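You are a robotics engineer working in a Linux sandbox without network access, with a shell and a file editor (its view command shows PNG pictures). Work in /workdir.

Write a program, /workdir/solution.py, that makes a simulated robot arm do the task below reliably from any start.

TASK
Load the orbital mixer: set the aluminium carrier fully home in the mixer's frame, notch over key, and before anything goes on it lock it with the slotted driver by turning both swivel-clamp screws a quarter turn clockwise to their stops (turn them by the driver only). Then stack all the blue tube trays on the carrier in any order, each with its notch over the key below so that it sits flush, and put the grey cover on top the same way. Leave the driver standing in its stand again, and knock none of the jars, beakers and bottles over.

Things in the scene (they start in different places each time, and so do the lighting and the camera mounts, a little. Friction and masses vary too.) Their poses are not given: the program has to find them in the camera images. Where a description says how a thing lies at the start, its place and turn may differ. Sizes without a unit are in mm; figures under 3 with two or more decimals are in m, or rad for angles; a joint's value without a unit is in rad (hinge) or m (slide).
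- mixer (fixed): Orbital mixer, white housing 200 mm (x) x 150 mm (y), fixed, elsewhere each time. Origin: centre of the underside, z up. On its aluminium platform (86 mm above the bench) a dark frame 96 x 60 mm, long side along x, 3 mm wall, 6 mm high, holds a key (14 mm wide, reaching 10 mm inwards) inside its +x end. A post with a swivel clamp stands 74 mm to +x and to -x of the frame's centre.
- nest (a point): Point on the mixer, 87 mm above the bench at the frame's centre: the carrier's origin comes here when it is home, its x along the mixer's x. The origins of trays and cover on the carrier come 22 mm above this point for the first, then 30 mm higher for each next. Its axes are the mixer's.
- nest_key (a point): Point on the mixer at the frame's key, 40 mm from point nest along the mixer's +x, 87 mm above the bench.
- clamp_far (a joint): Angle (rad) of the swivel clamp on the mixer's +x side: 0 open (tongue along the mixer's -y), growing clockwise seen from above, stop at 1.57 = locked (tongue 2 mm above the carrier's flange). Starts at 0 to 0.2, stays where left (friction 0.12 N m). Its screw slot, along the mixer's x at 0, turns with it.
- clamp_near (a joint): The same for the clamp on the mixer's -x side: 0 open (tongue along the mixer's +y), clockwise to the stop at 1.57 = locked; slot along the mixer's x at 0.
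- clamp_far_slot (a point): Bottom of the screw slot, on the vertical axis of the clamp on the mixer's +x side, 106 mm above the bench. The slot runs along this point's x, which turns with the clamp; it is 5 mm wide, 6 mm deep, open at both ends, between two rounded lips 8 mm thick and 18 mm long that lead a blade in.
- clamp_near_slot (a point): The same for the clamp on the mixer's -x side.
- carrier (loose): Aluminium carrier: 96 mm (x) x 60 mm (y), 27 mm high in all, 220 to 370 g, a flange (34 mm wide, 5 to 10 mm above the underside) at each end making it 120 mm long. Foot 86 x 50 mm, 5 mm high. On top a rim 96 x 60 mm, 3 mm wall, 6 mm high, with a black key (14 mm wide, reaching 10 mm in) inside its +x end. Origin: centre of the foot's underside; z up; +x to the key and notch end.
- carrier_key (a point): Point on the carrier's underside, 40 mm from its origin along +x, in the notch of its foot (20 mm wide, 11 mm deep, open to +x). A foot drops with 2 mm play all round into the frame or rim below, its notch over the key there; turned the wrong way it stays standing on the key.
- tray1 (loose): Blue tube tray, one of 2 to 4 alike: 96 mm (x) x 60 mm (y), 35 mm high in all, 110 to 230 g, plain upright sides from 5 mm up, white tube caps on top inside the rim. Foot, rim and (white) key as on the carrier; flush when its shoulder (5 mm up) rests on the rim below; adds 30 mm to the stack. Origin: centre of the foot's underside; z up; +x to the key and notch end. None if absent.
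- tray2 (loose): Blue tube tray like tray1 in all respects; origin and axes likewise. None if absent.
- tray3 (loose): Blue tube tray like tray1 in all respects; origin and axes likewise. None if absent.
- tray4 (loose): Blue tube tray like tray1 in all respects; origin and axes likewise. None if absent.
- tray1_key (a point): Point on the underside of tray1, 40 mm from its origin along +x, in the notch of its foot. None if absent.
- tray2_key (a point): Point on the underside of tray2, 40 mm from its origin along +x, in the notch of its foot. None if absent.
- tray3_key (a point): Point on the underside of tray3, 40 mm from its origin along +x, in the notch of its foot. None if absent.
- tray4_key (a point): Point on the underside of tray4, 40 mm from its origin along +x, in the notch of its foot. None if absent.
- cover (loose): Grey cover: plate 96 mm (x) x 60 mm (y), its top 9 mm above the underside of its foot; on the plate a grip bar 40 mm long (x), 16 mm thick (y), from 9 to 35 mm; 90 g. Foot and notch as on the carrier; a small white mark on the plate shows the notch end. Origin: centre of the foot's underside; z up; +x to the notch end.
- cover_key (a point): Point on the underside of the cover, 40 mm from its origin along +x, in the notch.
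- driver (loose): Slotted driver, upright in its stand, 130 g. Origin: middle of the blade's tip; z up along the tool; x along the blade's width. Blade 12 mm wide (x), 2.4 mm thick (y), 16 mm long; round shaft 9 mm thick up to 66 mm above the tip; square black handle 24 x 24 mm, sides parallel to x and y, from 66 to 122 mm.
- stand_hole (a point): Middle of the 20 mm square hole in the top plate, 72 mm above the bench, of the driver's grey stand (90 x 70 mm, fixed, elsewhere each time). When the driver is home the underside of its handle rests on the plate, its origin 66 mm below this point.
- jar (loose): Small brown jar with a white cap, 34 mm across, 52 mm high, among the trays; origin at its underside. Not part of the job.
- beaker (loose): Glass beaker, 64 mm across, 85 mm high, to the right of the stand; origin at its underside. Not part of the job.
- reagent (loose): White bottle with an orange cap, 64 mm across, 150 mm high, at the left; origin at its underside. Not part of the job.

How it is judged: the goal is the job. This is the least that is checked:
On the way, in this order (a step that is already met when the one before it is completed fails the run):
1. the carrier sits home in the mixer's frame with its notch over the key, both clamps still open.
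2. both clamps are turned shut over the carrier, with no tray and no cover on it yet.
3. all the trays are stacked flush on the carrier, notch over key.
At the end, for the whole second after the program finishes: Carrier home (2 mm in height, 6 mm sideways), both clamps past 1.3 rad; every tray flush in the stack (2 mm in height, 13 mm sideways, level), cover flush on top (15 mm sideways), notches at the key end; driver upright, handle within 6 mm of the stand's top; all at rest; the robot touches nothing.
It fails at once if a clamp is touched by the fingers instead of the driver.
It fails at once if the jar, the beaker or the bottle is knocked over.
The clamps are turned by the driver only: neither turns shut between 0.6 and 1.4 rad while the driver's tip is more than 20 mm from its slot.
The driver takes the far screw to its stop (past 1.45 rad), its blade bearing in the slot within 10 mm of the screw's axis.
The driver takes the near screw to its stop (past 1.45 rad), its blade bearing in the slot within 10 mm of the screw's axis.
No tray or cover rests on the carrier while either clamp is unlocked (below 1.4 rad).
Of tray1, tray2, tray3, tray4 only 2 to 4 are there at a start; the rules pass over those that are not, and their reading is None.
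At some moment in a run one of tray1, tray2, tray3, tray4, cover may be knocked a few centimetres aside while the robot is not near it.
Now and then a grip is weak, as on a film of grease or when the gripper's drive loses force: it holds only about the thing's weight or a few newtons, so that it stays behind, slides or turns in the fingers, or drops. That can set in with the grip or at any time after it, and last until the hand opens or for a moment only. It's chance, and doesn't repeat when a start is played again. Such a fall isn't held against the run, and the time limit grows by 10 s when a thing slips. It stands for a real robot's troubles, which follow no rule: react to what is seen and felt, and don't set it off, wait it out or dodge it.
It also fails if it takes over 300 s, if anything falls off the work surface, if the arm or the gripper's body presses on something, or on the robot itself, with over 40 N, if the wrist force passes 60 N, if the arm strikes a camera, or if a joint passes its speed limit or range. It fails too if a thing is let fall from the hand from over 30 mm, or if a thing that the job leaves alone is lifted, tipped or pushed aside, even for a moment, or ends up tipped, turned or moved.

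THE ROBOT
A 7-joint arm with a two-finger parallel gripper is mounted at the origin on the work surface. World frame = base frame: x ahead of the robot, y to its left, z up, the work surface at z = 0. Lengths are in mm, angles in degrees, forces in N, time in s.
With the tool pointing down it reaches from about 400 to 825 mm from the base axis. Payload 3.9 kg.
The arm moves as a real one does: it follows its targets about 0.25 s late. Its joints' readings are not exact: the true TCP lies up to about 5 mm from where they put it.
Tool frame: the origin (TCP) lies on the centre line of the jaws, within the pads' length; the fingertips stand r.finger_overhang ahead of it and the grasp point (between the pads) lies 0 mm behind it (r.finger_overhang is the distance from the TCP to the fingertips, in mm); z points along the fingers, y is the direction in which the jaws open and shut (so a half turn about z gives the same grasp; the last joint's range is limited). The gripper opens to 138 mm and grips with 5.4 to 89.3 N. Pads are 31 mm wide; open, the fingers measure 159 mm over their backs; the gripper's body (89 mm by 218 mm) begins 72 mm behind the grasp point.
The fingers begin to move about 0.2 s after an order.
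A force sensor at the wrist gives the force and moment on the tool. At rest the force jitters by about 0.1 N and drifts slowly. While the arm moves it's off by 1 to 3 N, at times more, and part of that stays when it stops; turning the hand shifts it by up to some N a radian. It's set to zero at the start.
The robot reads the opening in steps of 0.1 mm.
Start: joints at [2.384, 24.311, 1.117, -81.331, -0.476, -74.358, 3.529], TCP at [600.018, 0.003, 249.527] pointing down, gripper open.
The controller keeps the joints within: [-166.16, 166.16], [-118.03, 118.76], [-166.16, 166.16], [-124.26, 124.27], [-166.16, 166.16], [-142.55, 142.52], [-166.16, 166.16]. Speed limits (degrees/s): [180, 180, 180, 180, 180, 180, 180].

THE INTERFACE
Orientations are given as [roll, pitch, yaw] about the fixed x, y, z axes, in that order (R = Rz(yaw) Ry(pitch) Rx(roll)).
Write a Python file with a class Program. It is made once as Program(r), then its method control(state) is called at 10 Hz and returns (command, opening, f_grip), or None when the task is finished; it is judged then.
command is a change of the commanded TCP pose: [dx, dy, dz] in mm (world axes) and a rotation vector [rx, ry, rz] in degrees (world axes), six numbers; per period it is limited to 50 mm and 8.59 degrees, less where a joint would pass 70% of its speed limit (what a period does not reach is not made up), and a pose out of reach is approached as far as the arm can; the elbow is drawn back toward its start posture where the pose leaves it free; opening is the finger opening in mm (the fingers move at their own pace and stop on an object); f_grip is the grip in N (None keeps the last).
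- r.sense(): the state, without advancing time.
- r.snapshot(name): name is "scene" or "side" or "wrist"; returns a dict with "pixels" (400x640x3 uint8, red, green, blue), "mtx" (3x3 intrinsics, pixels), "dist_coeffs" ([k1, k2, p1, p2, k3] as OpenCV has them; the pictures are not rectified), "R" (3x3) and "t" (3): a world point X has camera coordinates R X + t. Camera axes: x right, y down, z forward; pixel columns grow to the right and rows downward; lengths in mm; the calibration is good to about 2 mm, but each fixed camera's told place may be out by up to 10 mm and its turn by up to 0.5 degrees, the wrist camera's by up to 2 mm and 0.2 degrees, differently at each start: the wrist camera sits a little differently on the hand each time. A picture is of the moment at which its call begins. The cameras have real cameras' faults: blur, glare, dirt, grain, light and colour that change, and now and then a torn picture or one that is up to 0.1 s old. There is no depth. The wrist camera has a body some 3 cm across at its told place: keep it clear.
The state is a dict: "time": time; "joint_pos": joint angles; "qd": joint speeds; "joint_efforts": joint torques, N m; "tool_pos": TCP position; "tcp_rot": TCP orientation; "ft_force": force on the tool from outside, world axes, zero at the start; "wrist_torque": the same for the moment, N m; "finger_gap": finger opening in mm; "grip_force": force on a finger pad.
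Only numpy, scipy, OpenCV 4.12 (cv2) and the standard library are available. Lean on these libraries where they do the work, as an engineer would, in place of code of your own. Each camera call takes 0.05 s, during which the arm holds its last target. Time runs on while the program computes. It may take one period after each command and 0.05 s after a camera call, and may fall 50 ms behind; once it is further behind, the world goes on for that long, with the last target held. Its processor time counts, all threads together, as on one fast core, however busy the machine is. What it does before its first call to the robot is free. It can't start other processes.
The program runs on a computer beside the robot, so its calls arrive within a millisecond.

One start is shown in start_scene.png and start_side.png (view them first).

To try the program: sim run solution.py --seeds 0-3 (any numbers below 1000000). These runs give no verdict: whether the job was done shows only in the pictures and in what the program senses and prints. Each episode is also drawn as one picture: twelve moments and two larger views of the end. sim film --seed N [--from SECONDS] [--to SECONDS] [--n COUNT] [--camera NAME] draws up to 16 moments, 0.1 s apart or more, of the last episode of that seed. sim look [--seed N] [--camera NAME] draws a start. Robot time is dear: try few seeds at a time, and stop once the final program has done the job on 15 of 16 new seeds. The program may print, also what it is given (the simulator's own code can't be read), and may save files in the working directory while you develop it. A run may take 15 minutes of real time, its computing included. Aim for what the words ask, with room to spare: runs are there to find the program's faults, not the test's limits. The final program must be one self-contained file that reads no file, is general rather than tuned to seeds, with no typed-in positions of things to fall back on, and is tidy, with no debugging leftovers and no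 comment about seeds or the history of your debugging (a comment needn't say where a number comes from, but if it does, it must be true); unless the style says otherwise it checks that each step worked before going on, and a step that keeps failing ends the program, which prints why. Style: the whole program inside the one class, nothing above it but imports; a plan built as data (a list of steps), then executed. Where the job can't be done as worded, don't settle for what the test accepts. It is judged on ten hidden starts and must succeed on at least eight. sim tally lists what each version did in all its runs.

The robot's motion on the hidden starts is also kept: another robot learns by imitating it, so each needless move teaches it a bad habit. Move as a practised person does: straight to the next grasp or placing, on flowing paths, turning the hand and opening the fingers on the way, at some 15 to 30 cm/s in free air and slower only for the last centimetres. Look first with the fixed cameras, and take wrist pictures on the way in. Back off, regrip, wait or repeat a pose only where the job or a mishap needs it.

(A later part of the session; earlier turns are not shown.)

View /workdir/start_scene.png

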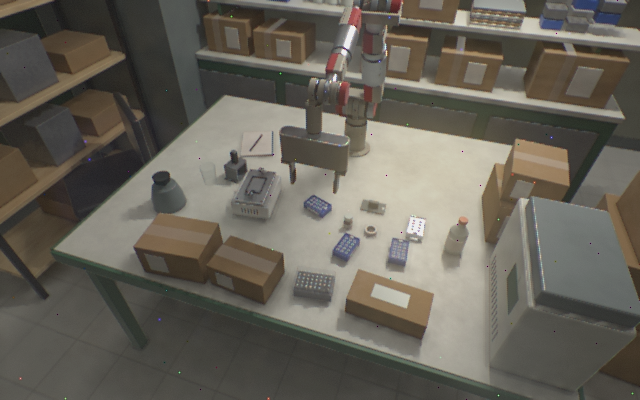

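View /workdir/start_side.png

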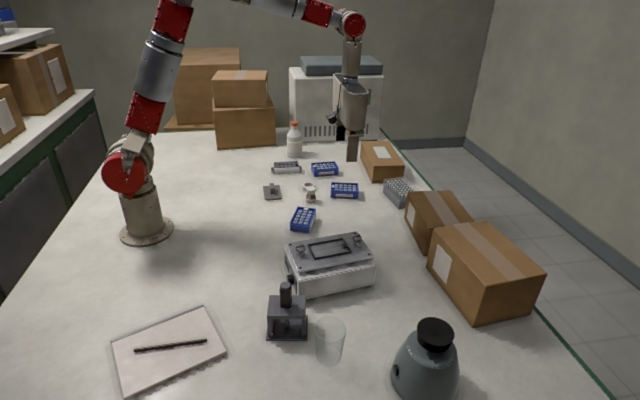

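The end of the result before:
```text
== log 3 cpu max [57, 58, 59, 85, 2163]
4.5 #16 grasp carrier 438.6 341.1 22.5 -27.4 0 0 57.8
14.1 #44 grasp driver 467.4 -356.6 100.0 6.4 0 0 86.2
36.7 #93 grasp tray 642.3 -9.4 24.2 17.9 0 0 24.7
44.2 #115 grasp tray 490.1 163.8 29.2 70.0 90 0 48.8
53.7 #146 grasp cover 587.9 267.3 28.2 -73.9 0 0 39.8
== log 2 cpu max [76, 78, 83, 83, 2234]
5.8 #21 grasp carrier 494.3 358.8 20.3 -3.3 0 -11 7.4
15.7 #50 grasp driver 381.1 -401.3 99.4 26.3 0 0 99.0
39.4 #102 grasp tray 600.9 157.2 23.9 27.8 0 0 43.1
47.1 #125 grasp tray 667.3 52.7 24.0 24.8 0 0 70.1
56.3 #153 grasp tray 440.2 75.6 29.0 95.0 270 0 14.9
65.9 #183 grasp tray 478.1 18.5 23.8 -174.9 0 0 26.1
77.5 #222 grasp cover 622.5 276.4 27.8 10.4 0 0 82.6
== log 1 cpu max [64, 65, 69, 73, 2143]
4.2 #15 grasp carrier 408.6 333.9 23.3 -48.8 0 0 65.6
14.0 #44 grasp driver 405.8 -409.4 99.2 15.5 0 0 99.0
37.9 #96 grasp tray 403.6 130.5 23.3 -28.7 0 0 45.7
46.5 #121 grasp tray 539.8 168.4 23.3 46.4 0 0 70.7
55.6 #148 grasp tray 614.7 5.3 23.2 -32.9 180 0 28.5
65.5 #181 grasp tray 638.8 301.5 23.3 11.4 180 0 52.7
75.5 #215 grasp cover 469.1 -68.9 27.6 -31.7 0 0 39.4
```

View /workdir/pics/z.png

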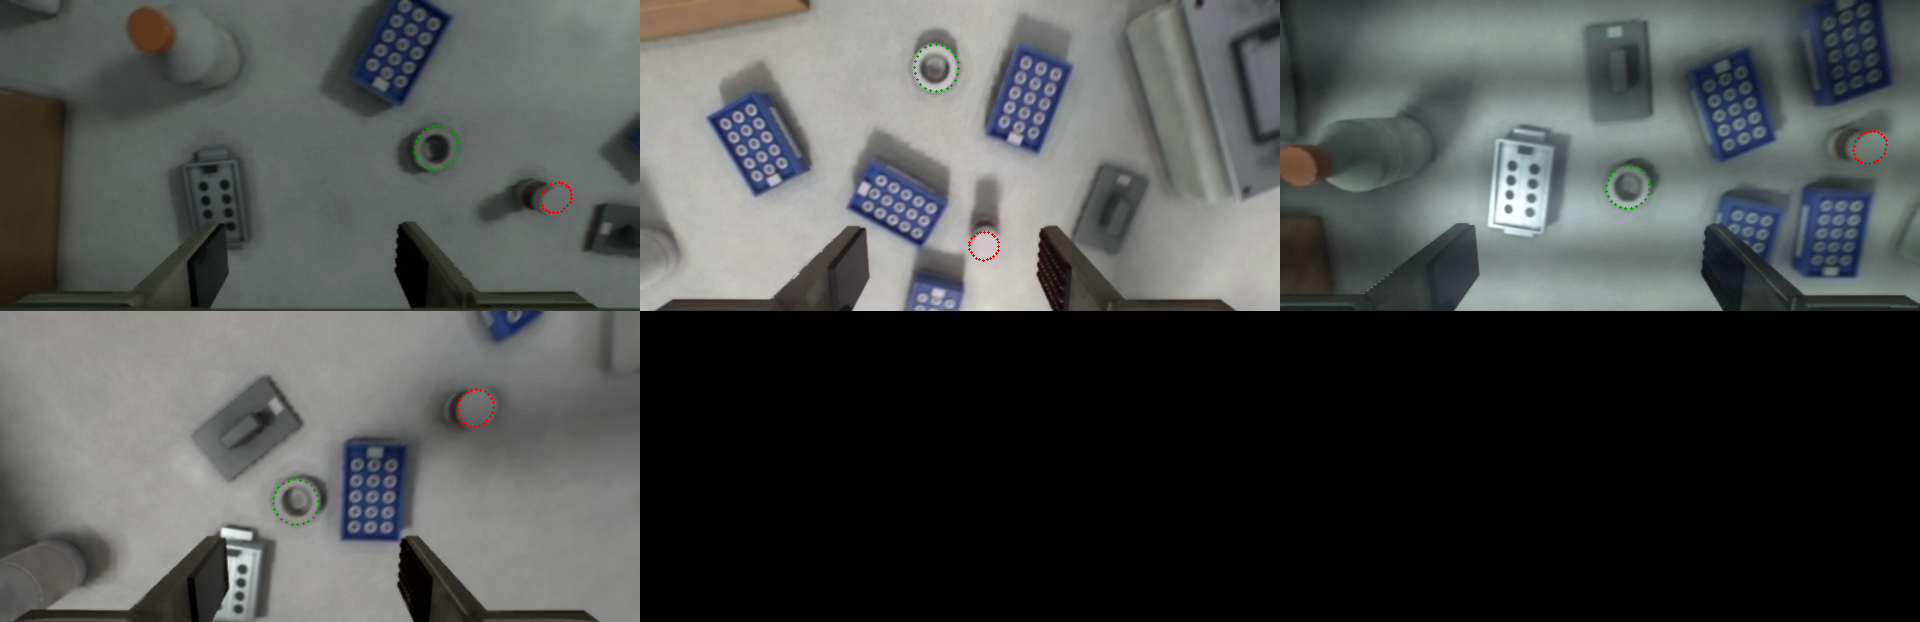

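```bash
cd /workdir && cat > dev/force.py <<'E'
import sys; sys.path.insert(0,'/workdir/dev')
import run as base
class Program(base.Program):
    forced=0
    def sight(s,v,t):
        ok=super().sight(v,t)
        if ok and t.kind=='driver': t.pose=t.pose@s.pose(yaw=90)
        return ok
    def sight_top(s,v,t): return False
    def measure_at_rest(s,part,search=False):
        ok=yield from super().measure_at_rest(part,search)
        if search and not s.forced: s.forced=1; return False
        if not search and part.kind=='tray' and s.forced<2 and (len(s.stack)==2 and not s.forced or len(s.stack)==3 and s.forced):
            s.shift=part; s.forced*=2
        return ok
    shift=None
    def insert(s,place,landmark,depth,play):
        if landmark is s.shift and landmark is not None: landmark.pose=landmark.pose@s.pose(y=6); s.shift=None
        yield from super().insert(place,landmark,depth,play)
E
(sim run dev/force.py --seeds 11 > /tmp/a.txt &  sim run dev/run.py --seeds 13,117 > /tmp/b.txt; wait); cat /tmp/a.txt /tmp/b.txt
```

```text
seed 11: ran (125.66 s, 2.76 s of it while the program computed)
  peaks (forces smoothed over 0.04 s; joint_speed as a share of its limit): {'wrist_N': 45.23, 'joint_speed': 0.49}
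  printed:
    32.3 s, lock far: it stands 5.7 mm too high
    78.6 s, load tray: there is no free spot to put it down
    90.8 s, load tray: it stands 32.2 mm too high
    102.0 s, load tray: it stands 32.3 mm too high
    113.0 s, load tray: it stands 33.3 mm too high
    123.9 s, load tray: it stands 32.8 mm too high
    Stopped: 'load tray' failed 5 times
    log 6 t 124.1
seed 11 drawn, picture: /workdir/pics/film_61_11.png
1 run
seed 13: ran (63.8 s, 2.85 s of it while the program computed)
  peaks (forces smoothed over 0.04 s; joint_speed as a share of its limit): {'wrist_N': 16.6, 'joint_speed': 0.49}
  printed:
    Mixer loaded with 2 trays.
    log 4 t 62.4
seed 117: ran (66.45 s, 2.85 s of it while the program computed)
  peaks (forces smoothed over 0.04 s; joint_speed as a share of its limit): {'wrist_N': 17.77, 'joint_speed': 0.47}
  printed:
    Mixer loaded with 2 trays.
    log 5 t 65.0
seed 13 drawn, picture: /workdir/pics/film_63_13.png
seed 117 drawn, picture: /workdir/pics/film_63_117.png
2 run
```

```bash
cd /workdir && python3 dev/sum.py 4 5 | grep -e == -e top -e insert | cut -c1-110;  python3 dev/sum.py 6 | awk '$1<92' | cut -c1-130; python3 - <<'E'
import pickle,numpy as np
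d=pickle.load(open('/workdir/data/r6.pkl','rb'))
F=sorted(((np.linalg.norm(l[0]['ft_force']),l[0]['time']) for l in d['log']))[-6:]; print(np.round(F,1).tolist())
print([(k,np.round(P[:3,3])) for k,P in d['things']])
E
```

```text
== log 4 cpu max [63, 64, 70, 71, 2517]
12.0 #34 insert True -0.42 0.19 -0.01 -0.47 0.13 -20.8 0.18 -0.00 -0.00 [2.1s wait 2 off -0.0 -0.0] heldq 0.90
20.0 #58 insert True -0.76 0.03 -0.04 0.39 0.04 -92.4 -0.00 0.00 -0.00 [1.6s wait 3 off 0.3 0.1] heldq 0.65/0.
26.8 #70 insert True -1.1 0.65 -0.11 0.38 0.06 -92.4 -0.01 0.00 -0.00 [1.4s wait 0 off 0.1 0.0] heldq 0.66/0.7
34.6 #83 insert True -0.11 0.32 -0.36 0.38 0.05 -92.4 -0.00 0.00 -0.00 [2.3s wait 0 off 0.1 -0.0] heldq 0.63/0
40.5 #103 top 0.63 131.1 0.02 0.98 -0.00 -0.36
42.8 #106 insert True 0.16 0.18 -0.06 0.64 0.21 -22.3 -0.00 -0.00 -0.00 [1.9s wait 6 off 0.0 -0.1] heldq 0.90/
51.4 #131 insert True 0.11 -0.10 -0.08 1.5 0.22 -27.3 -90.0 -0.01 0.00 [2.0s wait 7 off -0.2 -0.3] heldq 0.84/
58.7 #159 top 0.51 352.7 -0.43 6.9 0.00 -0.48
59.0 #160 top 0.57 345.0 0.90 4.0 -0.00 0.06
59.2 #161 top 0.68 243.0 0.61 6.2 0.00 -0.53
60.8 #163 insert True -0.45 0.06 0.08 -1.3 0.08 -23.3 0.06 0.00 -0.00 [1.5s wait 2 off 0.1 0.2] heldq 0.70/0.9
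== log 5 cpu max [62, 69, 72, 75, 2526]
13.0 #38 insert True -0.98 0.08 0.05 0.48 0.18 -21.9 0.01 -0.00 -0.00 [2.3s wait 4 off 0.0 -0.0] heldq 0.79/0.
21.1 #62 insert True -0.22 0.02 -0.34 0.43 0.05 -92.1 0.00 0.00 -0.00 [1.7s wait 3 off 0.3 0.1] heldq 0.53/0.6
27.8 #74 insert True -0.42 0.79 -0.30 0.43 0.05 -92.1 0.00 0.00 -0.00 [1.4s wait 0 off 0.1 -0.0] heldq 0.51/0.
35.6 #87 insert True -0.12 0.45 -0.47 0.43 0.09 -92.2 0.00 0.00 -0.01 [2.5s wait 2 off 0.1 -0.1] heldq 0.52/0.
40.9 #105 top 0.48 241.2 -0.11 -0.16 0.00 -0.23
41.1 #106 top 0.45 291.5 0.32 -0.92 0.00 0.25
43.4 #109 insert True -0.03 0.31 -0.11 -0.48 0.18 -21.8 -0.03 0.00 -0.00 [1.9s wait 6 off 0.7 -0.2] heldq 0.82
52.0 #139 top 0.49 199.0 -0.94 0.10 0.00 -1.1
52.2 #140 top 0.61 213.1 -0.04 1.3 -0.00 0.76
54.0 #142 insert True 0.33 0.80 -0.68 -4.1 0.24 -20.4 -0.15 0.00 -0.01 [1.6s wait 3 off 0.1 0.6] heldq 0.83/0.
60.4 #166 top 0.67 290.3 0.82 6.0 -0.00 0.39
60.7 #167 top 0.75 290.2 0.84 5.7 0.00 0.51
60.9 #168 top 0.70 244.5 0.89 5.4 -0.00 0.32
63.4 #170 insert True -0.36 0.27 -0.10 0.19 0.21 -26.5 0.07 -0.00 -0.00 [2.4s wait 10 off 1.1 2.0] heldq 0.70/
4.7 #16 grasp carrier 410.6 292.6 23.1 -6.8 0 0 59.0
6.3 #18 grip 59.8 0.99 0.12 -21.0 | -0.07 0.06 -21.9 [1.1s wait 0 off 2.4 3.1]
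11.6 #33 insert True 0.19 0.13 -0.09 0.09 0.09 -21.5 -0.05 -0.00 -0.00 [2.3s wait 5 off 0.0 -0.0] heldq 0.90/0.95
11.9 #34 rest 0.94 561.6 -203.6 88.4 -13.4 | 0.92 561.6 -203.7 88.4 -13.4 -0.03 -0.09
11.9 #34 seated carrier 0.02 0.06 -0.16 -0.07 -0.00 -0.00
15.4 #48 grasp driver 440.8 -389.9 98.6 82.5 0 0 99.0
17.4 #50 grip 23.8 0.70 -0.38 -91.7 | 0.52 0.04 -91.7 [1.5s wait 3 off 0.2 -0.1]
21.2 #64 insert True 4.5 1.2 -0.66 0.52 -0.01 -89.7 -0.01 -0.00 0.00 [1.2s wait 1 off -0.1 -0.3] heldq 0.12/0.68
23.1 #67 insert True 6.4 1.1 -0.37 0.52 -0.05 -84.0 -0.01 -0.00 0.00 [1.1s wait 1 off 0.1 -0.1] heldq 0.39/0.41
24.9 #69 insert True 6.3 0.25 -0.15 0.52 -0.03 -84.0 -0.01 -0.00 0.00 [1.1s wait 2 off -0.1 0.0] heldq 0.48/0.49
26.7 #71 insert True 6.2 1.0 1.7 0.52 -0.04 -84.2 -0.02 -0.00 0.00 [1.1s wait 2 off -0.1 0.2] heldq 0.38/0.39
28.5 #73 insert True 6.2 -0.19 -2.1 0.52 -0.05 -84.2 -0.02 -0.00 0.00 [1.1s wait 2 off -0.2 -0.0] heldq 0.39/0.46
30.4 #75 insert True 5.8 2.2 -0.74 0.52 -0.05 -84.2 -0.03 -0.00 0.00 [1.1s wait 2 off 0.2 0.0] heldq 0.31/0.38
32.3 #77 insert True 5.7 -1.1 -0.12 0.52 -0.04 -84.3 -0.03 -0.00 0.00 [1.2s wait 1 off 0.2 -0.6] heldq 0.31/0.33
38.5 #88 insert True 0.38 2.7 -2.0 0.52 -0.02 -84.3 90.0 -0.00 -0.01 [3.9s wait 25 off -3.4 -4.0] heldq 0.62/0.79
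45.5 #101 insert True 0.00 0.33 -0.93 0.52 -0.02 -84.3 90.0 -0.00 -0.01 [1.3s wait 0 off 0.1 -0.0] heldq 0.72/0.79
53.5 #114 insert True 1.6 0.02 -0.08 0.52 -0.01 -84.3 90.0 0.00 -0.01 [2.3s wait 1 off 0.1 -0.1] heldq 0.66/0.87
53.8 #115 rest 0.70 440.4 -388.6 8.0 160.6 | 0.74 440.5 -389.6 7.5 160.8 0.20 0.88
53.8 #115 stowed 0.07 0.28 1.4
57.0 #127 grasp tray 546.6 348.6 23.4 178.3 0 0 35.5
59.1 #132 grip 59.9 0.95 -2.0 -20.7 | -1.6 0.27 -20.4 [1.6s wait 0 off 3.2 0.7]
64.5 #150 insert True 0.00 0.06 -0.22 -2.1 0.17 -20.6 0.10 0.00 -0.00 [1.6s wait 3 off 0.1 0.5] heldq 0.88/0.95
64.9 #151 rest 0.98 561.6 -203.8 110.2 -13.3 | 0.99 561.2 -203.7 110.0 -13.3 0.56 0.03
64.9 #151 seated tray 0.05 -0.16 -0.17 0.04 0.00 0.00
67.9 #163 grasp tray 627.2 179.0 23.2 -149.0 0 0 62.4
69.6 #165 grip 59.9 0.95 -0.76 -19.9 | -0.83 0.12 -19.8 [1.1s wait 0 off -0.1 0.6]
74.5 #180 insert True 5.4 1.1 -0.63 -1.1 0.12 -19.7 0.04 0.00 -0.00 [1.9s wait 9 off -0.8 0.5] heldq 0.87/0.92
76.3 #182 insert True 5.6 0.34 -0.10 -1.0 0.10 -19.4 0.02 0.00 -0.00 [1.2s wait 3 off 0.2 -0.0] heldq 0.87/0.87
78.0 #183 rest 0.39 574.9 -189.4 110.2 -13.4 | 0.39 574.9 -189.4 110.2 -13.4 -0.00 0.00
78.2 #184 rest 0.39 574.9 -189.4 110.2 -13.5 | 0.39 574.9 -189.3 110.2 -13.5 -0.01 -0.00
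78.3 #185 rest 0.39 574.9 -189.4 110.2 -13.4 | 0.39 574.9 -189.4 110.2 -13.4 -0.00 0.00
78.5 #186 rest 0.39 574.9 -189.3 110.2 -13.2 | 0.39 574.9 -189.3 110.2 -13.2 -0.01 -0.00
78.6 #186 inspect False 0.00 0.00 -0.00 -0.00 0.00 0.00
80.0 #192 insert True 33.6 5.4 -2.4 -0.96 0.15 -19.7 0.05 -1.5 -0.00 [0.3s wait 0 off -0.5 0.2] heldq 0.79/0.89
81.3 #195 insert True 32.2 3.2 -0.92 -1.9 0.17 -19.8 0.06 -0.00 -0.00 [0.5s wait 0 off 4.8 -1.5] heldq 0.78/0.96
83.3 #196 rest 0.34 575.8 -188.9 88.5 -13.4 | 0.34 575.8 -188.9 88.5 -13.4 -0.00 0.00
83.5 #197 rest 0.34 575.8 -188.9 88.5 -13.4 | 0.34 575.8 -188.9 88.5 -13.4 0.00 -0.00
83.7 #198 rest 0.34 575.8 -188.9 88.5 -13.5 | 0.34 575.8 -188.8 88.5 -13.6 0.02 -0.01
83.8 #199 rest 0.34 575.8 -188.9 88.5 -13.5 | 0.34 575.8 -188.9 88.5 -13.5 0.01 -0.00
84.0 #199 inspect False -0.00 0.00 0.00 0.00 0.00 -0.00
85.8 #207 insert True 32.5 7.1 -3.0 -1.9 0.17 -19.8 0.07 -0.00 -0.00 [0.3s wait 0 off 4.8 -1.5] heldq 0.87/0.90
87.0 #210 insert True 34.3 4.8 -0.51 -0.47 0.15 -19.4 0.05 -2.2 -0.01 [0.5s wait 0 off 3.3 -2.4] heldq 0.81/0.86
88.3 #213 insert True 34.1 5.7 -0.67 -0.17 0.16 -19.4 0.03 -3.3 -0.00 [0.5s wait 0 off 5.3 1.5] heldq 0.68/0.79
89.5 #216 insert True 33.9 6.5 -3.1 0.45 0.16 -19.1 0.02 -5.1 -0.00 [0.5s wait 0 off 0.7 -1.1] heldq 0.49/0.69
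90.8 #220 insert True 32.2 0.59 -0.09 0.73 0.22 -19.4 0.04 -6.6 -0.01 [0.5s wait 0 off 4.5 -0.8] heldq 0.42/0.51
91.6 #223 insert True 32.0 1.1 -0.51 1.1 0.21 -19.1 0.04 -7.7 -0.01 [0.3s wait 0 off 0.1 0.1] heldq 0.33/0.39
[[41.9, 90.8], [42.2, 108.0], [42.6, 102.8], [44.2, 85.8], [46.4, 91.6], [46.5, 97.0]]
[('mixer', array([ 562., -204.,    2.])), ('tray', array([ 559., -203.,  142.])), ('tray', array([ 558., -203.,  110.])), ('stand', array([ 439., -390.,    1.])), ('bottle', array([519., 529.,   0.])), ('driver', array([ 440., -389.,    8.])), ('carrier', array([ 562., -204.,   88.])), ('cover', array([483., 138.,   1.])), ('roll', array([504., 196.,   0.])), ('jar', array([558.,  13.,   0.]))]
```

```bash
cd /workdir && python3 dev/pic.py 0,0,640,400 2 6:182 6:183; python3 dev/lg.py 6 76.3 78.3 | cut -c1-100
```

View /workdir/pics/z.png

```text
76.35 [ 564.1 -198.3  171.2  -13.4   -0. ] [ 564.3 -198.4  165.2] [180.   -0.  -13.4] F [-1.6  0.5 1
76.50 [ 564.1 -198.3  177.6  -13.4   -0. ] [ 564.3 -198.4  165.2] [180.   -0.1 -13.4] F [-0.8  0.3  
76.60 [ 563.4 -198.2  183.9  -13.4   -0. ] [ 564.3 -198.4  165.2] [180.   -0.1 -13.4] F [-1.   0.1  
76.70 [ 558.3 -196.9  190.3  -13.4   -0. ] [ 563.8 -198.   165.4] [-180.     0.1  -13.9] F [ 1.6 -0.
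76.80 [ 548.1 -194.5  196.6  -13.4   -0. ] [ 559.5 -196.4  167.1] [-179.9    0.9  -13.7] F [-0.5  0.
76.90 [ 532.9 -190.9  202.5  -13.4   -0. ] [ 558.2 -196.4  175. ] [-179.9    0.8  -13.6] F [ 0.4 -0.
77.00 [ 514.3 -186.5  204.7  -13.4   -0. ] [ 557.2 -196.7  184.9] [-180.     0.1  -13.5] F [-0.5 -0.
77.10 [ 500.  -183.1  204.7  -13.4   -0. ] [ 552.6 -196.1  196. ] [180.   -0.5 -13.5] F [ 1.  -1.1  
77.20 [ 490.7 -180.9  204.7  -13.4   -0. ] [ 537.6 -192.3  201.2] [180.   -0.3 -13.5] F [-0.5 -0.4 -
77.30 [ 486.4 -179.9  204.7  -13.4   -0. ] [ 521.5 -188.5  204.6] [180.   -0.1 -13.5] F [ 0.1 -0.6 -
77.40 [ 486.1 -179.8  204.7  -13.4   -0. ] [ 506.6 -184.9  206.4] [180.    0.2 -13.5] F [-0.3  0.1 -
77.50 [ 486.1 -179.8  204.7  -13.4   -0. ] [ 497.  -182.6  206.6] [180.    0.1 -13.4] F [-0.4  0.3 -
77.60 [ 486.1 -179.8  204.7  -13.4   -0. ] [ 491.3 -181.1  206. ] [-180.     0.1  -13.4] F [-0.4 -0.
77.70 [ 486.1 -179.8  204.7  -13.4   -0. ] [ 488.5 -180.4  205.4] [-180.     0.   -13.4] F [-0.5 -0.
77.80 [ 486.1 -179.8  204.7  -13.4   -0. ] [ 487.2 -180.1  205. ] [-180.     0.   -13.4] F [-0.1 -0.
77.90 [ 486.1 -179.8  204.7  -13.4   -0. ] [ 486.6 -179.9  204.8] [-180.     0.   -13.4] F [ 0.2 -0.
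78.00 [ 486.1 -179.8  204.7  -13.4   -0. ] [ 486.3 -179.9  204.7] [-180.     0.   -13.4] F [-0.1  0.
78.15 [ 486.1 -179.8  204.7  -13.4   -0. ] [ 486.2 -179.8  204.6] [-180.     0.   -13.4] F [-0.1 -0.
78.30 [ 486.1 -179.8  204.7  -13.4   -0. ] [ 486.1 -179.8  204.7] [-180.     0.   -13.4] F [-0.2 -0.
```

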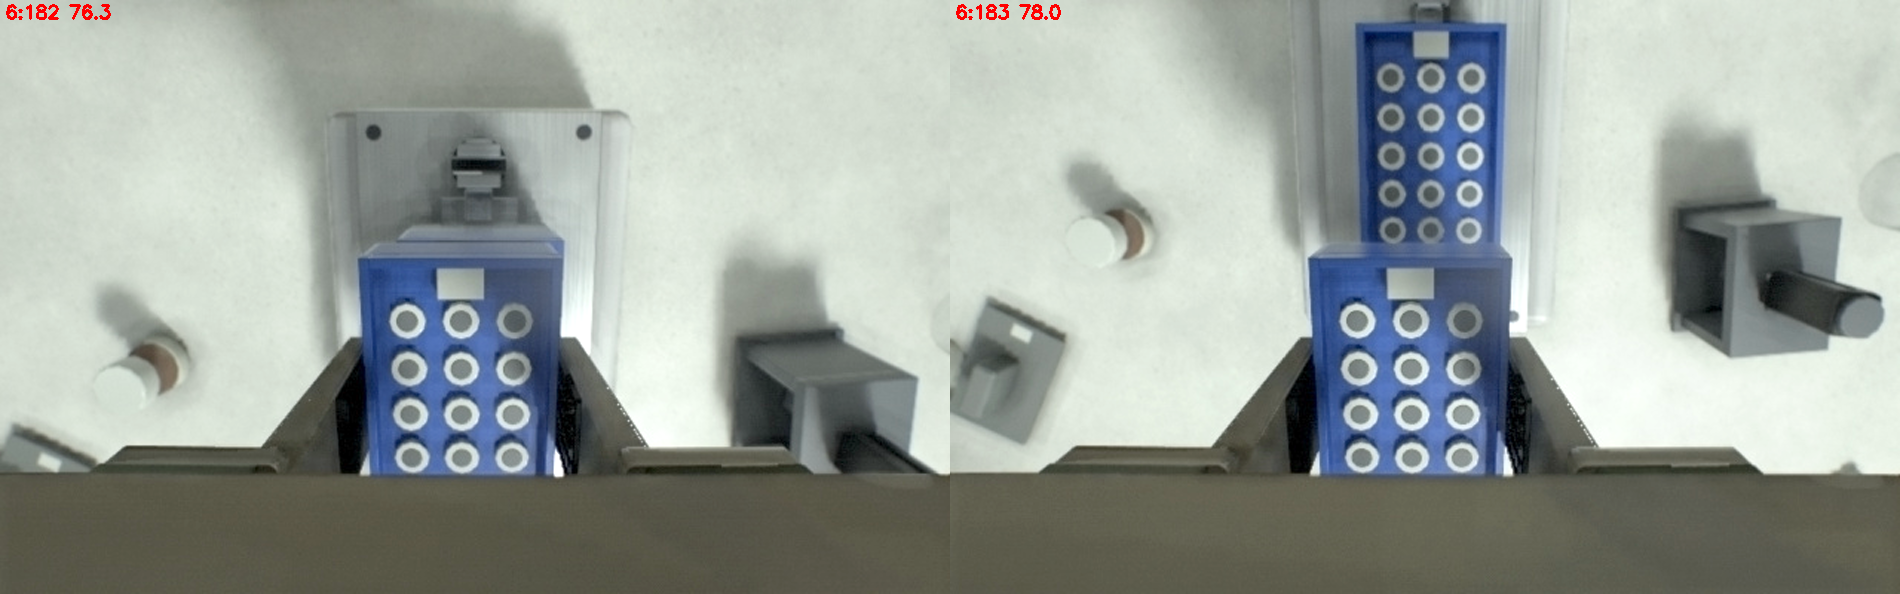

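```bash
cd /workdir && python3 - <<'E'
import sys; sys.path.insert(0,'dev')
from ed import *
sub('''            if self.held is not None:
                self.hide(view, self.held)
            start =''','''            if self.held is not None:
                self.track_held(view)
                self.hide(view, self.held)
            start =''')
sub('''            self.stack.pop().astray = True
            yield from self.set_aside()
''','''            yield from self.set_aside()
            self.stack.pop().astray = True
''')
between('    def set_aside(self','''        yield from self.carry(lambda: place, 30''','''    def free_spot(self):
        """The nearest place among the parts for the held one, if possible where its usual grasp is clear."""
        x, y, _, yaw = self.coords(self.held.pose)[:4]
        _, width, height = self.GRASPS[self.held.kind][0]
        usual = self.hand_shapes(width + self.JAW_ROOM)[:-1] + [(0, 0, 60, 30, -height)]
        present, obstacles = self.hand_shapes(self.width + self.JAW_ROOM), self.obstacles(self.held)
        spots = [(i, j) for i in np.arange(*self.area[0], 20) for j in np.arange(*self.area[1], 20)
                 if np.hypot(i, j) > 425]
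        fallback = None
        for spot in sorted(spots, key=lambda s: np.hypot(s[0] - x, s[1] - y)):
            place = self.pose(*spot, self.bench_height(), yaw)
            if self.room(self.holding(place), present, obstacles) > 10:
                if self.room(self.coords(place) + self.up(height), usual, obstacles) > 14:
                    return place
                fallback = place if fallback is None else fallback
        if fallback is None:
            raise self.Setback("there is no free spot to put it down")
        return fallback

    def set_aside(self):
        """Put the held part down on the bench."""
        place = self.free_spot()
''')
sub('self.area = np.min(places, axis=0) - 20, np.max(places, axis=0) + 20','self.area = np.c_[np.min(places, axis=0) - 30, np.max(places, axis=0) + 30]')
sub("`area` the corners of the loose parts' patch.","`area` the x and y range of the loose parts.")
E
python3 - <<'E'
s=open('/workdir/dev/force.py').read()
s=s.replace("if ok and t.kind=='driver'","if False")
open('/workdir/dev/force.py','w').write(s)
E
python3 dev/build.py; sim run dev/force.py --seeds 11
```

```text
seed 11: ran (95.97 s, 2.48 s of it while the program computed)
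  peaks (forces smoothed over 0.04 s; joint_speed as a share of its limit): {'wrist_N': 22.44, 'joint_speed': 0.49}
  printed:
    23.1 s, lock near: the grip was weak
    70.9 s, load tray: the tray below was out of its seat
    Mixer loaded with 2 trays.
    log 15 t 94.5
seed 11 drawn, picture: /workdir/pics/film_64_11.png
1 run
```

```bash
cd /workdir && python3 dev/sum.py 15 | awk '$1>17' | cut -c1-130; python3 dev/lg.py 15 21.5 24.3 | cut -c1-150; sim tally | tail -4
```

View /workdir/pics/film_64_11.png

```text
== log 15 cpu max [72, 73, 74, 75, 2069]
19.0 #57 insert True -0.73 0.19 0.06 -0.90 0.01 -92.3 -0.00 0.00 -0.00 [1.4s wait 1 off 0.1 -0.1] heldq 0.44/0.55
   turn end 125 torque med 0.14 last 0.26 side 1.2
23.1 #61 grip 23.8 0.93 -0.90 -92.3 | -0.34 0.06 -92.3
27.2 #74 insert True -1.8 0.67 -0.29 -0.34 0.04 -94.4 0.00 0.00 -0.00 [1.5s wait 1 off 0.1 0.0] heldq 0.28/0.41
   turn end 128 torque med 0.14 last 0.28 side 3.6
35.7 #88 insert True -0.06 0.00 -0.16 -0.33 -0.02 -94.3 -0.01 0.00 0.00 [2.8s wait 5 off 0.1 -0.1] heldq 0.21/0.34
36.0 #89 rest 0.70 440.0 -389.7 7.3 -19.1 | 0.74 442.0 -391.1 7.3 -18.7 -1.1 -0.33
36.0 #89 stowed -0.08 0.30 0.70
39.3 #102 grasp tray 627.3 179.0 23.8 -149.0 0 0 62.5
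41.0 #104 grip 59.9 0.95 0.03 -22.2 | -0.20 0.12 -22.8 [1.1s wait 0 off 0.2 -1.2]
47.3 #119 insert True 0.18 1.9 -0.54 -0.44 0.12 -22.5 0.02 0.00 -0.00 [3.4s wait 20 off -2.1 -4.0] heldq 0.88/0.95
47.7 #120 rest 0.88 563.7 -203.9 110.6 -13.4 | 0.88 563.5 -203.9 110.5 -13.4 0.24 -0.11
47.7 #120 seated tray 1.9 0.03 0.01 -0.03 0.00 -0.00
51.1 #133 grasp tray 545.3 350.6 23.6 179.2 0 0 34.4
53.3 #138 grip 59.9 0.93 -1.8 -20.8 | -3.0 0.29 -19.9 [1.6s wait 0 off 3.3 1.2]
58.2 #156 insert True 5.4 0.12 0.22 -3.4 0.18 -20.1 0.29 0.00 -0.00 [1.1s wait 3 off 0.2 0.6] heldq 0.84/0.93
60.1 #158 insert True 5.1 1.1 -0.50 -3.5 0.19 -20.1 0.31 0.00 -0.00 [1.1s wait 2 off -0.0 0.0] heldq 0.82/0.85
61.7 #159 rest 0.99 563.6 -204.4 110.7 -13.4 | 0.99 563.5 -204.6 110.7 -13.4 -0.05 -0.35
61.7 #159 inspect False -0.03 -6.5 0.09 -0.02 -0.00 0.00
65.0 #168 rest 0.86 614.1 88.0 1.4 -13.0 | 0.85 613.7 87.8 1.3 -13.0 0.36 -0.45
66.7 #175 grasp tray 563.3 -202.8 132.3 -13.3 0 0 99.0
68.6 #177 grip 59.9 0.90 -0.06 -22.2 | 0.10 0.13 -22.2 [4.5s wait 1 off -0.0 0.1]
70.5 #181 insert True 0.22 1.0 -0.62 0.16 0.11 -27.4 -0.00 0.45 -0.00 [1.3s wait 3 off 1.1 0.4] heldq 0.89/0.89
70.9 #182 rest 0.92 562.7 -204.0 110.4 -13.3 | 0.97 562.2 -203.9 110.1 -13.4 0.60 -0.03
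70.9 #182 seated tray 0.91 -0.26 -0.20 0.05 0.00 -0.00
72.9 #190 grasp tray 614.1 86.0 22.9 -13.1 0 0 26.6
74.7 #192 grip 59.9 0.86 -0.12 -22.2 | -0.41 0.11 -21.8 [1.2s wait 0 off 0.6 -0.1]
78.5 #204 insert True 0.15 0.17 0.00 -0.43 0.14 -21.7 -0.04 0.00 -0.00 [1.6s wait 4 off 0.1 0.1] heldq 0.86/0.91
78.8 #205 rest 0.86 562.8 -203.9 140.4 -13.4 | 0.99 562.1 -203.8 139.9 -13.4 0.94 -0.19
78.8 #205 seated tray -0.64 0.01 -0.47 -0.07 0.94 -0.19
81.3 #217 grasp cover 472.3 134.6 26.8 -42.4 0 -11 5.2
83.0 #219 grip 15.9 0.81 -0.86 -26.2 | -0.21 -0.01 -26.2 [1.1s wait 0 off 0.1 0.8]
86.7 #231 insert True 5.7 0.15 0.01 -0.23 0.08 -25.5 -0.00 0.00 0.00 [1.4s wait 4 off 0.2 -0.0] heldq 0.71/0.85
88.5 #233 insert True 6.0 0.71 -0.34 0.18 0.04 -25.3 -0.03 0.00 0.00 [1.0s wait 2 off -0.1 0.0] heldq 0.54/0.61
90.2 #234 rest 0.98 562.8 -204.5 140.7 -13.4 | 0.98 562.8 -204.6 140.7 -13.4 -0.05 -0.10
90.2 #234 inspect True 0.84 -6.5 0.78 -0.02 -0.94 0.19
92.9 #238 insert True 0.27 0.21 -0.10 -0.25 -0.03 -25.4 -0.02 0.00 0.00 [2.0s wait 9 off 0.1 -0.0] heldq 0.77/0.80
93.2 #239 rest 0.95 562.9 -204.5 170.9 -13.5 | 0.91 562.9 -204.8 170.2 -13.5 -1.2 -2.9
93.2 #239 seated cover 0.07 0.10 0.23 -0.10 -0.00 -0.00
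21.57 [ 634.6 -220.9  200.1 -145.2    0. ] [ 633.8 -220.   198.8] [-180.    -0.1 -135.4] F [-0.1  0.5  8.4] M [-5.  8. 20.] gap 0 23.8 45 1 driver
21.68 [ 634.6 -220.9  200.1 -144.4    0. ] [ 633.8 -219.9  198.8] [-180.    -0.1 -138. ] F [-0.8  0.8  8.5] M [-7.  8. 26.] gap 0 23.8 45 1 driver
21.77 [ 634.6 -220.9  200.1 -142.2    0. ] [ 633.8 -220.   198.8] [-179.9   -0.1 -140.6] F [-0.9  0.8  8.2] M [-13.   7.  23.] gap 0 23.8 45 1 driver
21.88 [ 634.6 -220.9  200.1 -138.4    0. ] [ 633.8 -220.2  198.8] [-179.9   -0.2 -142.2] F [-0.6  1.2 10.6] M [-4.  8. 21.] gap 0 23.8 45 0 driver
21.98 [ 634.6 -220.9  200.1 -133.4    0. ] [ 634.  -220.2  198.7] [ 180.    -0.3 -142.2] F [-0.5  1.5 16.4] M [ 7.  4. 21.] gap 0 23.8 45 1 driver
22.07 [ 634.6 -220.9  202.7 -129.5    0. ] [ 634.2 -220.3  198.6] [ 179.9   -0.4 -140.8] F [-0.4  0.9 15.8] M [-3.  8. 17.] gap 0 23.8 45 4 driver
22.18 [ 634.6 -220.9  214.9 -126.3    0. ] [ 634.3 -220.5  198.7] [ 179.8   -0.4 -137.8] F [-0.8  0.7 13.2] M [-6. 23. 12.] gap 0 23.8 45 14 driver
22.32 [ 634.4 -220.6  198.8 -126.2    0. ] [ 634.4 -220.5  198.8] [ 179.7   -0.4 -132.7] F [-0.7  0.7  8.1] M [-10.   9.  11.] gap 33 23.8 45 14 drive
22.48 [ 634.2 -220.3  198.8 -126.     0. ] [ 634.5 -220.6  199.1] [ 179.5   -0.2 -128.8] F [-0.3  1.3 -4.5] M [-2.  1.  9.] gap 33 23.8 45 0 driver
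22.57 [ 634.2 -220.3  198.8 -126.     0. ] [ 634.5 -220.6  199.3] [ 179.5   -0.2 -127.4] F [ 0.1  1.  -2. ] M [  4. -11.   9.] gap 33 23.8 45 0 driver
22.68 [ 634.2 -220.3  198.8 -126.     0. ] [ 634.5 -220.9  199.2] [ 179.7   -0.2 -126.7] F [-0.4  0.8 -0.1] M [-2.  2. -1.] gap 0 31.4 0 0 driver
22.77 [ 634.2 -220.3  198.8 -126.     0. ] [ 634.3 -220.7  198.7] [ 179.8   -0.1 -126.3] F [-0.3  1.  -0.4] M [-1.  3. -2.] gap 0 32.6 0 0 driver
22.88 [ 634.2 -220.3  198.8 -126.     0. ] [ 634.3 -220.5  198.8] [ 179.9   -0.  -126.1] F [-0.2  1.  -0.1] M [-2.  4. -0.] gap 0 32.7 0 0 driver
22.98 [ 634.2 -220.3  198.8 -126.     0. ] [ 634.  -220.4  198.9] [ 180.   -0. -126.] F [-0.3  1.  -0.2] M [-3.  4.  0.] gap 0 25.5 45 0 driver
23.07 [ 634.2 -220.3  198.8 -126.     0. ] [ 634.  -220.4  198.9] [ 180.    -0.  -125.9] F [-0.4  0.7 -0.3] M [-3.  5. -1.] gap 0 25.5 45 17 driver
23.27 [ 634.2 -220.3  201.4 -126.     0. ] [ 633.9 -220.6  198.9] [ 180.    -0.  -125.9] F [-0.7  0.8 -0. ] M [-6.  8.  6.] gap 0 23.9 31 4 driver
23.38 [ 634.2 -220.3  213.5 -126.     0. ] [ 633.9 -220.6  198.9] [ 180.    -0.  -125.9] F [-0.7  0.9 -0.4] M [-9.  8.  6.] gap 0 23.9 31 14 driver
23.52 [ 634.  -220.3  227.  -125.9    0. ] [ 634.1 -220.3  199.1] [ 180.    0. -126.] F [-0.5  0.9 -3.3] M [-6.  3.  6.] gap 0 23.9 31 13 driver
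23.68 [ 631.  -219.6  239.1 -123.7    0. ] [ 632.3 -219.8  203.4] [ 179.8   -0.  -126.1] F [ 0.2  1.1 -2.1] M [-14. -38.  -0.] gap 0 23.8 45 14 driver
23.82 [ 623.8 -217.9  241.8 -118.3    0. ] [ 630.1 -219.2  216. ] [ 179.4   -0.2 -126. ] F [-1.   1.8 -1.4] M [-1.  6. -0.] gap 0 23.8 45 12 driver
23.98 [ 616.7 -216.2  242.4 -113.1    0. ] [ 632.  -219.8  229.4] [ 180.    -0.  -124.8] F [-0.1  0.9 -0.8] M [-2.  3.  0.] gap 0 23.8 45 1 driver
24.07 [ 603.2 -213.   244.4 -103.    -0. ] [ 630.6 -219.4  236. ] [-179.8    0.1 -122.6] F [ 0.2  1.4 -3. ] M [ 1.  4. -2.] gap 0 23.8 45 12 driver
24.23 [ 594.  -210.8  244.6  -96.2   -0. ] [ 626.1 -218.9  244.9] [-179.4    0.1 -117.3] F [-0.2  0.8 -0.9] M [-6.  2. -1.] gap 0 23.8 45 1 driver
version 6, dev/run.py: 6 runs, on seeds 13,103,117-118; peak wrist force 20 N, highest fall 0 mm, largest shift of a thing to be left alone 0 mm
version 7, dev/force.py: 1 runs, on seeds 11; peak wrist force 45 N, highest fall 0 mm, largest shift of a thing to be left alone 0 mm
version 8, dev/force.py: 1 runs, on seeds 11; peak wrist force 22 N, highest fall 0 mm, largest shift of a thing to be left alone 0 mm
The program as it stands hasn't run.
```

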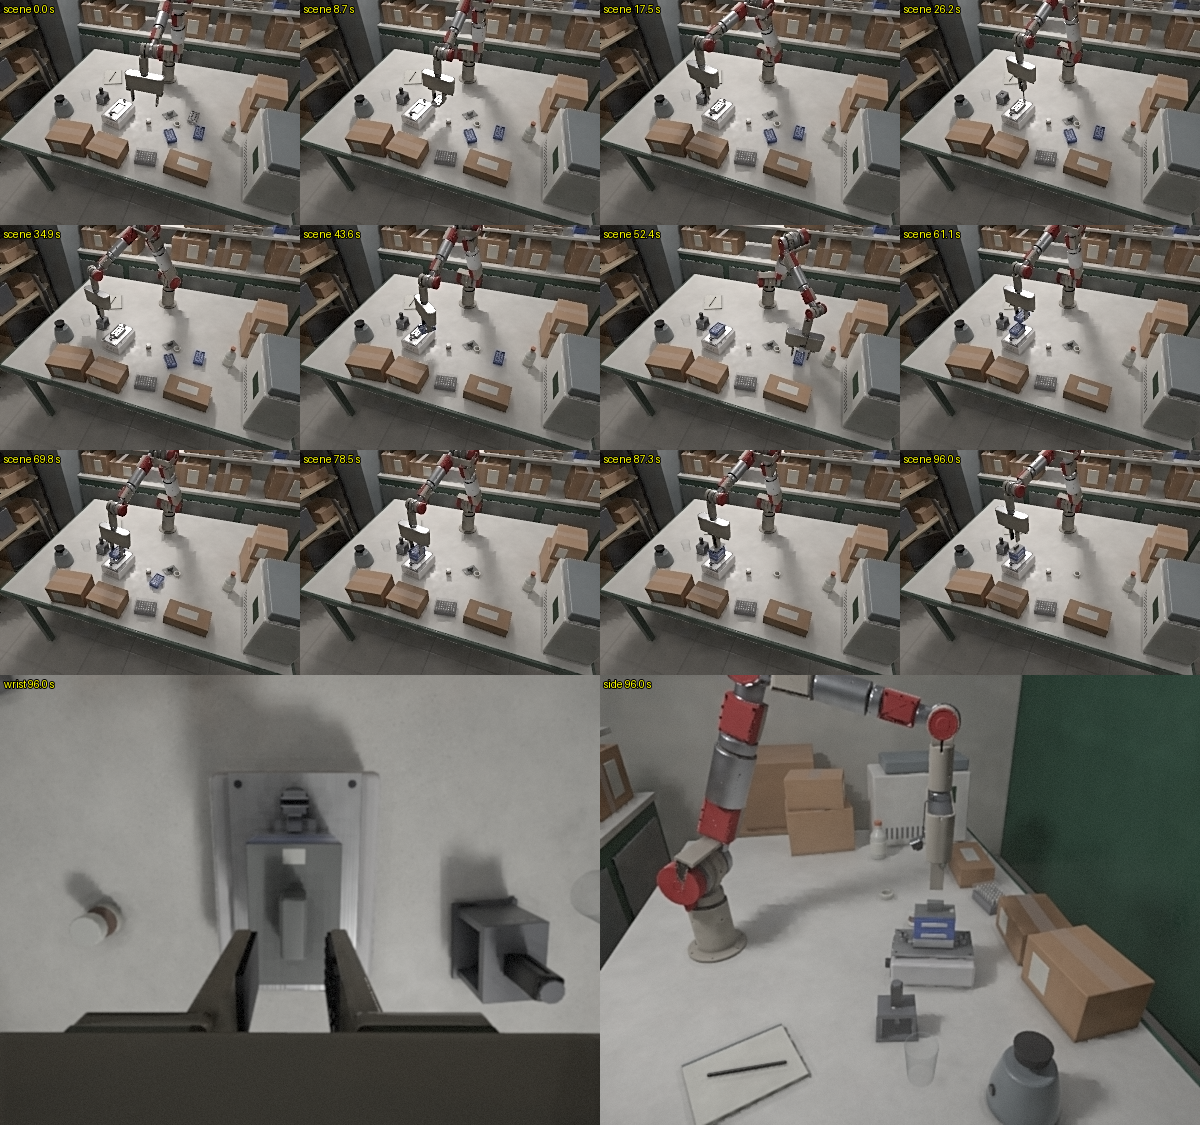

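```bash
cd /workdir && export OMP_NUM_THREADS=1 && python3 dev/show.py 15 15 28 down,sight,turn | cut -c1-120; python3 dev/pic.py 250,190,140,130 4 15:46 15:57 15:58 15:59 15:60 15:61 15:68 15:74
```

View /workdir/pics/z.png

```text
15.53 #45 grip 23.81 0.59 -0.10 0.00 -92.27 0.00 0.00 0.00 | -0.90 0.02 -92.27 -0.00 -0.00 -0.00
15.68 #46 held 0.63 -0.90 0.04 -92.26 -0.00 | 0.55 -0.90 0.02 -91.94 -0.00 -0.00 -0.00 23.81 45.00
15.82 #47 held 0.69 -0.90 0.04 -92.26 -0.00 | 0.69 -0.90 0.04 -92.05 -0.01 -0.00 -0.00 23.81 45.00
15.97 #48 held 0.56 -0.90 0.03 -92.26 -0.00 | 0.51 -0.90 0.03 -92.12 -0.00 -0.00 -0.00 23.81 45.00
16.12 #49 held 0.69 -0.90 0.04 -92.26 -0.00 | 0.69 -0.90 0.03 -92.17 -0.01 -0.00 -0.00 23.81 45.00
16.27 #50 held 0.55 -0.90 0.03 -92.26 -0.00 | 0.55 -0.90 0.03 -92.13 -0.01 -0.00 -0.00 23.81 45.00
16.52 #51 held 0.55 -0.90 0.03 -92.27 -0.00 | 0.56 -0.90 0.04 -92.44 -0.00 -0.00 -0.00 23.81 45.00
16.77 #52 held 0.55 -0.90 0.02 -92.27 -0.00 | 0.63 -0.90 0.07 -92.52 -0.01 -0.00 -0.01 23.81 45.00
17.02 #53 held 0.51 -0.90 0.02 -92.27 -0.00 | 0.55 -0.90 0.06 -92.58 -0.00 0.00 -0.00 23.81 45.00
17.27 #54 held 0.51 -0.90 0.01 -92.27 -0.00 | 0.52 -0.90 0.05 -92.69 -0.00 0.00 -0.00 23.81 45.00
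17.52 #55 held 0.44 -0.90 0.00 -92.27 -0.00 | 0.55 -0.90 0.04 -92.73 -0.00 0.00 -0.00 23.81 45.00
17.77 #56 held 0.47 -0.90 0.01 -92.26 -0.00 | 0.48 -0.90 0.02 -92.51 -0.00 0.00 -0.00 23.81 45.00
19.02 #57 held 0.48 -0.90 0.01 -92.27 -0.00 | 0.52 -0.90 0.03 -92.71 -0.00 -0.00 -0.00 23.81 45.00
19.02 #57 insert True -0.73 0.19 0.06 -0.90 0.01 -92.27 -0.00 0.00 -0.00
22.18 #58 held 0.42 -0.90 0.03 -92.27 0.00 | 0.44 -0.90 0.04 -94.77 -0.00 0.00 -0.00 23.81 45.00
22.32 #59 held 0.28 -0.90 0.03 -92.27 0.00 | 0.66 -0.90 -0.01 -95.66 -0.00 0.00 0.00 23.81 45.00
23.07 #60 held 0.61 -0.90 0.02 -92.28 -0.00 | 0.75 -0.90 0.03 -93.24 -0.00 0.00 -0.00 25.54 44.99
23.12 #61 grip 23.81 0.93 -0.90 0.02 -92.28 -0.00 0.00 -0.00 | -0.34 0.06 -92.28 0.00 0.00 -0.00
23.38 #62 held 1.00 -0.34 0.05 -92.27 0.00 | 1.00 -0.34 0.07 -92.22 0.00 0.00 -0.00 23.93 30.61
23.52 #63 held 0.75 -0.34 0.11 -92.28 0.00 | 0.75 -0.34 0.10 -92.31 0.00 0.00 -0.01 23.93 30.61
23.68 #64 held 0.37 -0.34 0.08 -92.27 -0.00 | 0.66 -0.33 0.10 -94.59 0.00 0.00 -0.01 23.81 44.98
23.82 #65 held 0.37 -0.34 0.08 -92.27 -0.00 | 0.71 -0.33 0.09 -94.56 0.00 0.00 -0.01 23.81 44.97
24.07 #66 held 0.34 -0.34 0.05 -92.27 -0.00 | 0.75 -0.33 0.10 -94.49 0.01 0.00 -0.01 23.81 44.97
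24.32 #67 held 0.38 -0.34 0.05 -92.28 0.00 | 0.73 -0.33 0.08 -94.44 -0.00 0.00 -0.01 23.81 44.96
24.57 #68 held 0.48 -0.34 0.08 -92.27 0.00 | 0.59 -0.33 0.04 -94.45 -0.01 0.00 -0.00 23.81 44.96
24.82 #69 held 0.58 -0.34 0.10 -92.26 0.00 | 0.72 -0.34 0.05 -94.47 -0.00 0.00 -0.00 23.81 44.96
25.07 #70 held 0.55 -0.34 0.08 -92.26 0.00 | 0.72 -0.34 0.07 -94.49 -0.00 -0.00 -0.00 23.81 44.96
25.32 #71 held 0.41 -0.34 0.11 -92.27 0.00 | 0.71 -0.34 0.06 -94.44 -0.01 -0.00 -0.00 23.81 44.96
25.57 #72 held 0.62 -0.34 0.07 -92.27 0.00 | 0.68 -0.34 0.05 -94.42 -0.01 -0.00 -0.00 23.81 44.96
25.82 #73 held 0.41 -0.34 0.07 -92.27 0.00 | 0.73 -0.34 0.05 -94.35 -0.00 0.00 -0.00 23.81 45.00
27.18 #74 held 0.34 -0.34 0.05 -92.27 0.00 | 0.78 -0.34 0.04 -94.41 0.00 0.00 -0.00 23.81 45.00
27.18 #74 insert True -1.82 0.67 -0.29 -0.34 0.04 -94.41 0.00 0.00 -0.00
```

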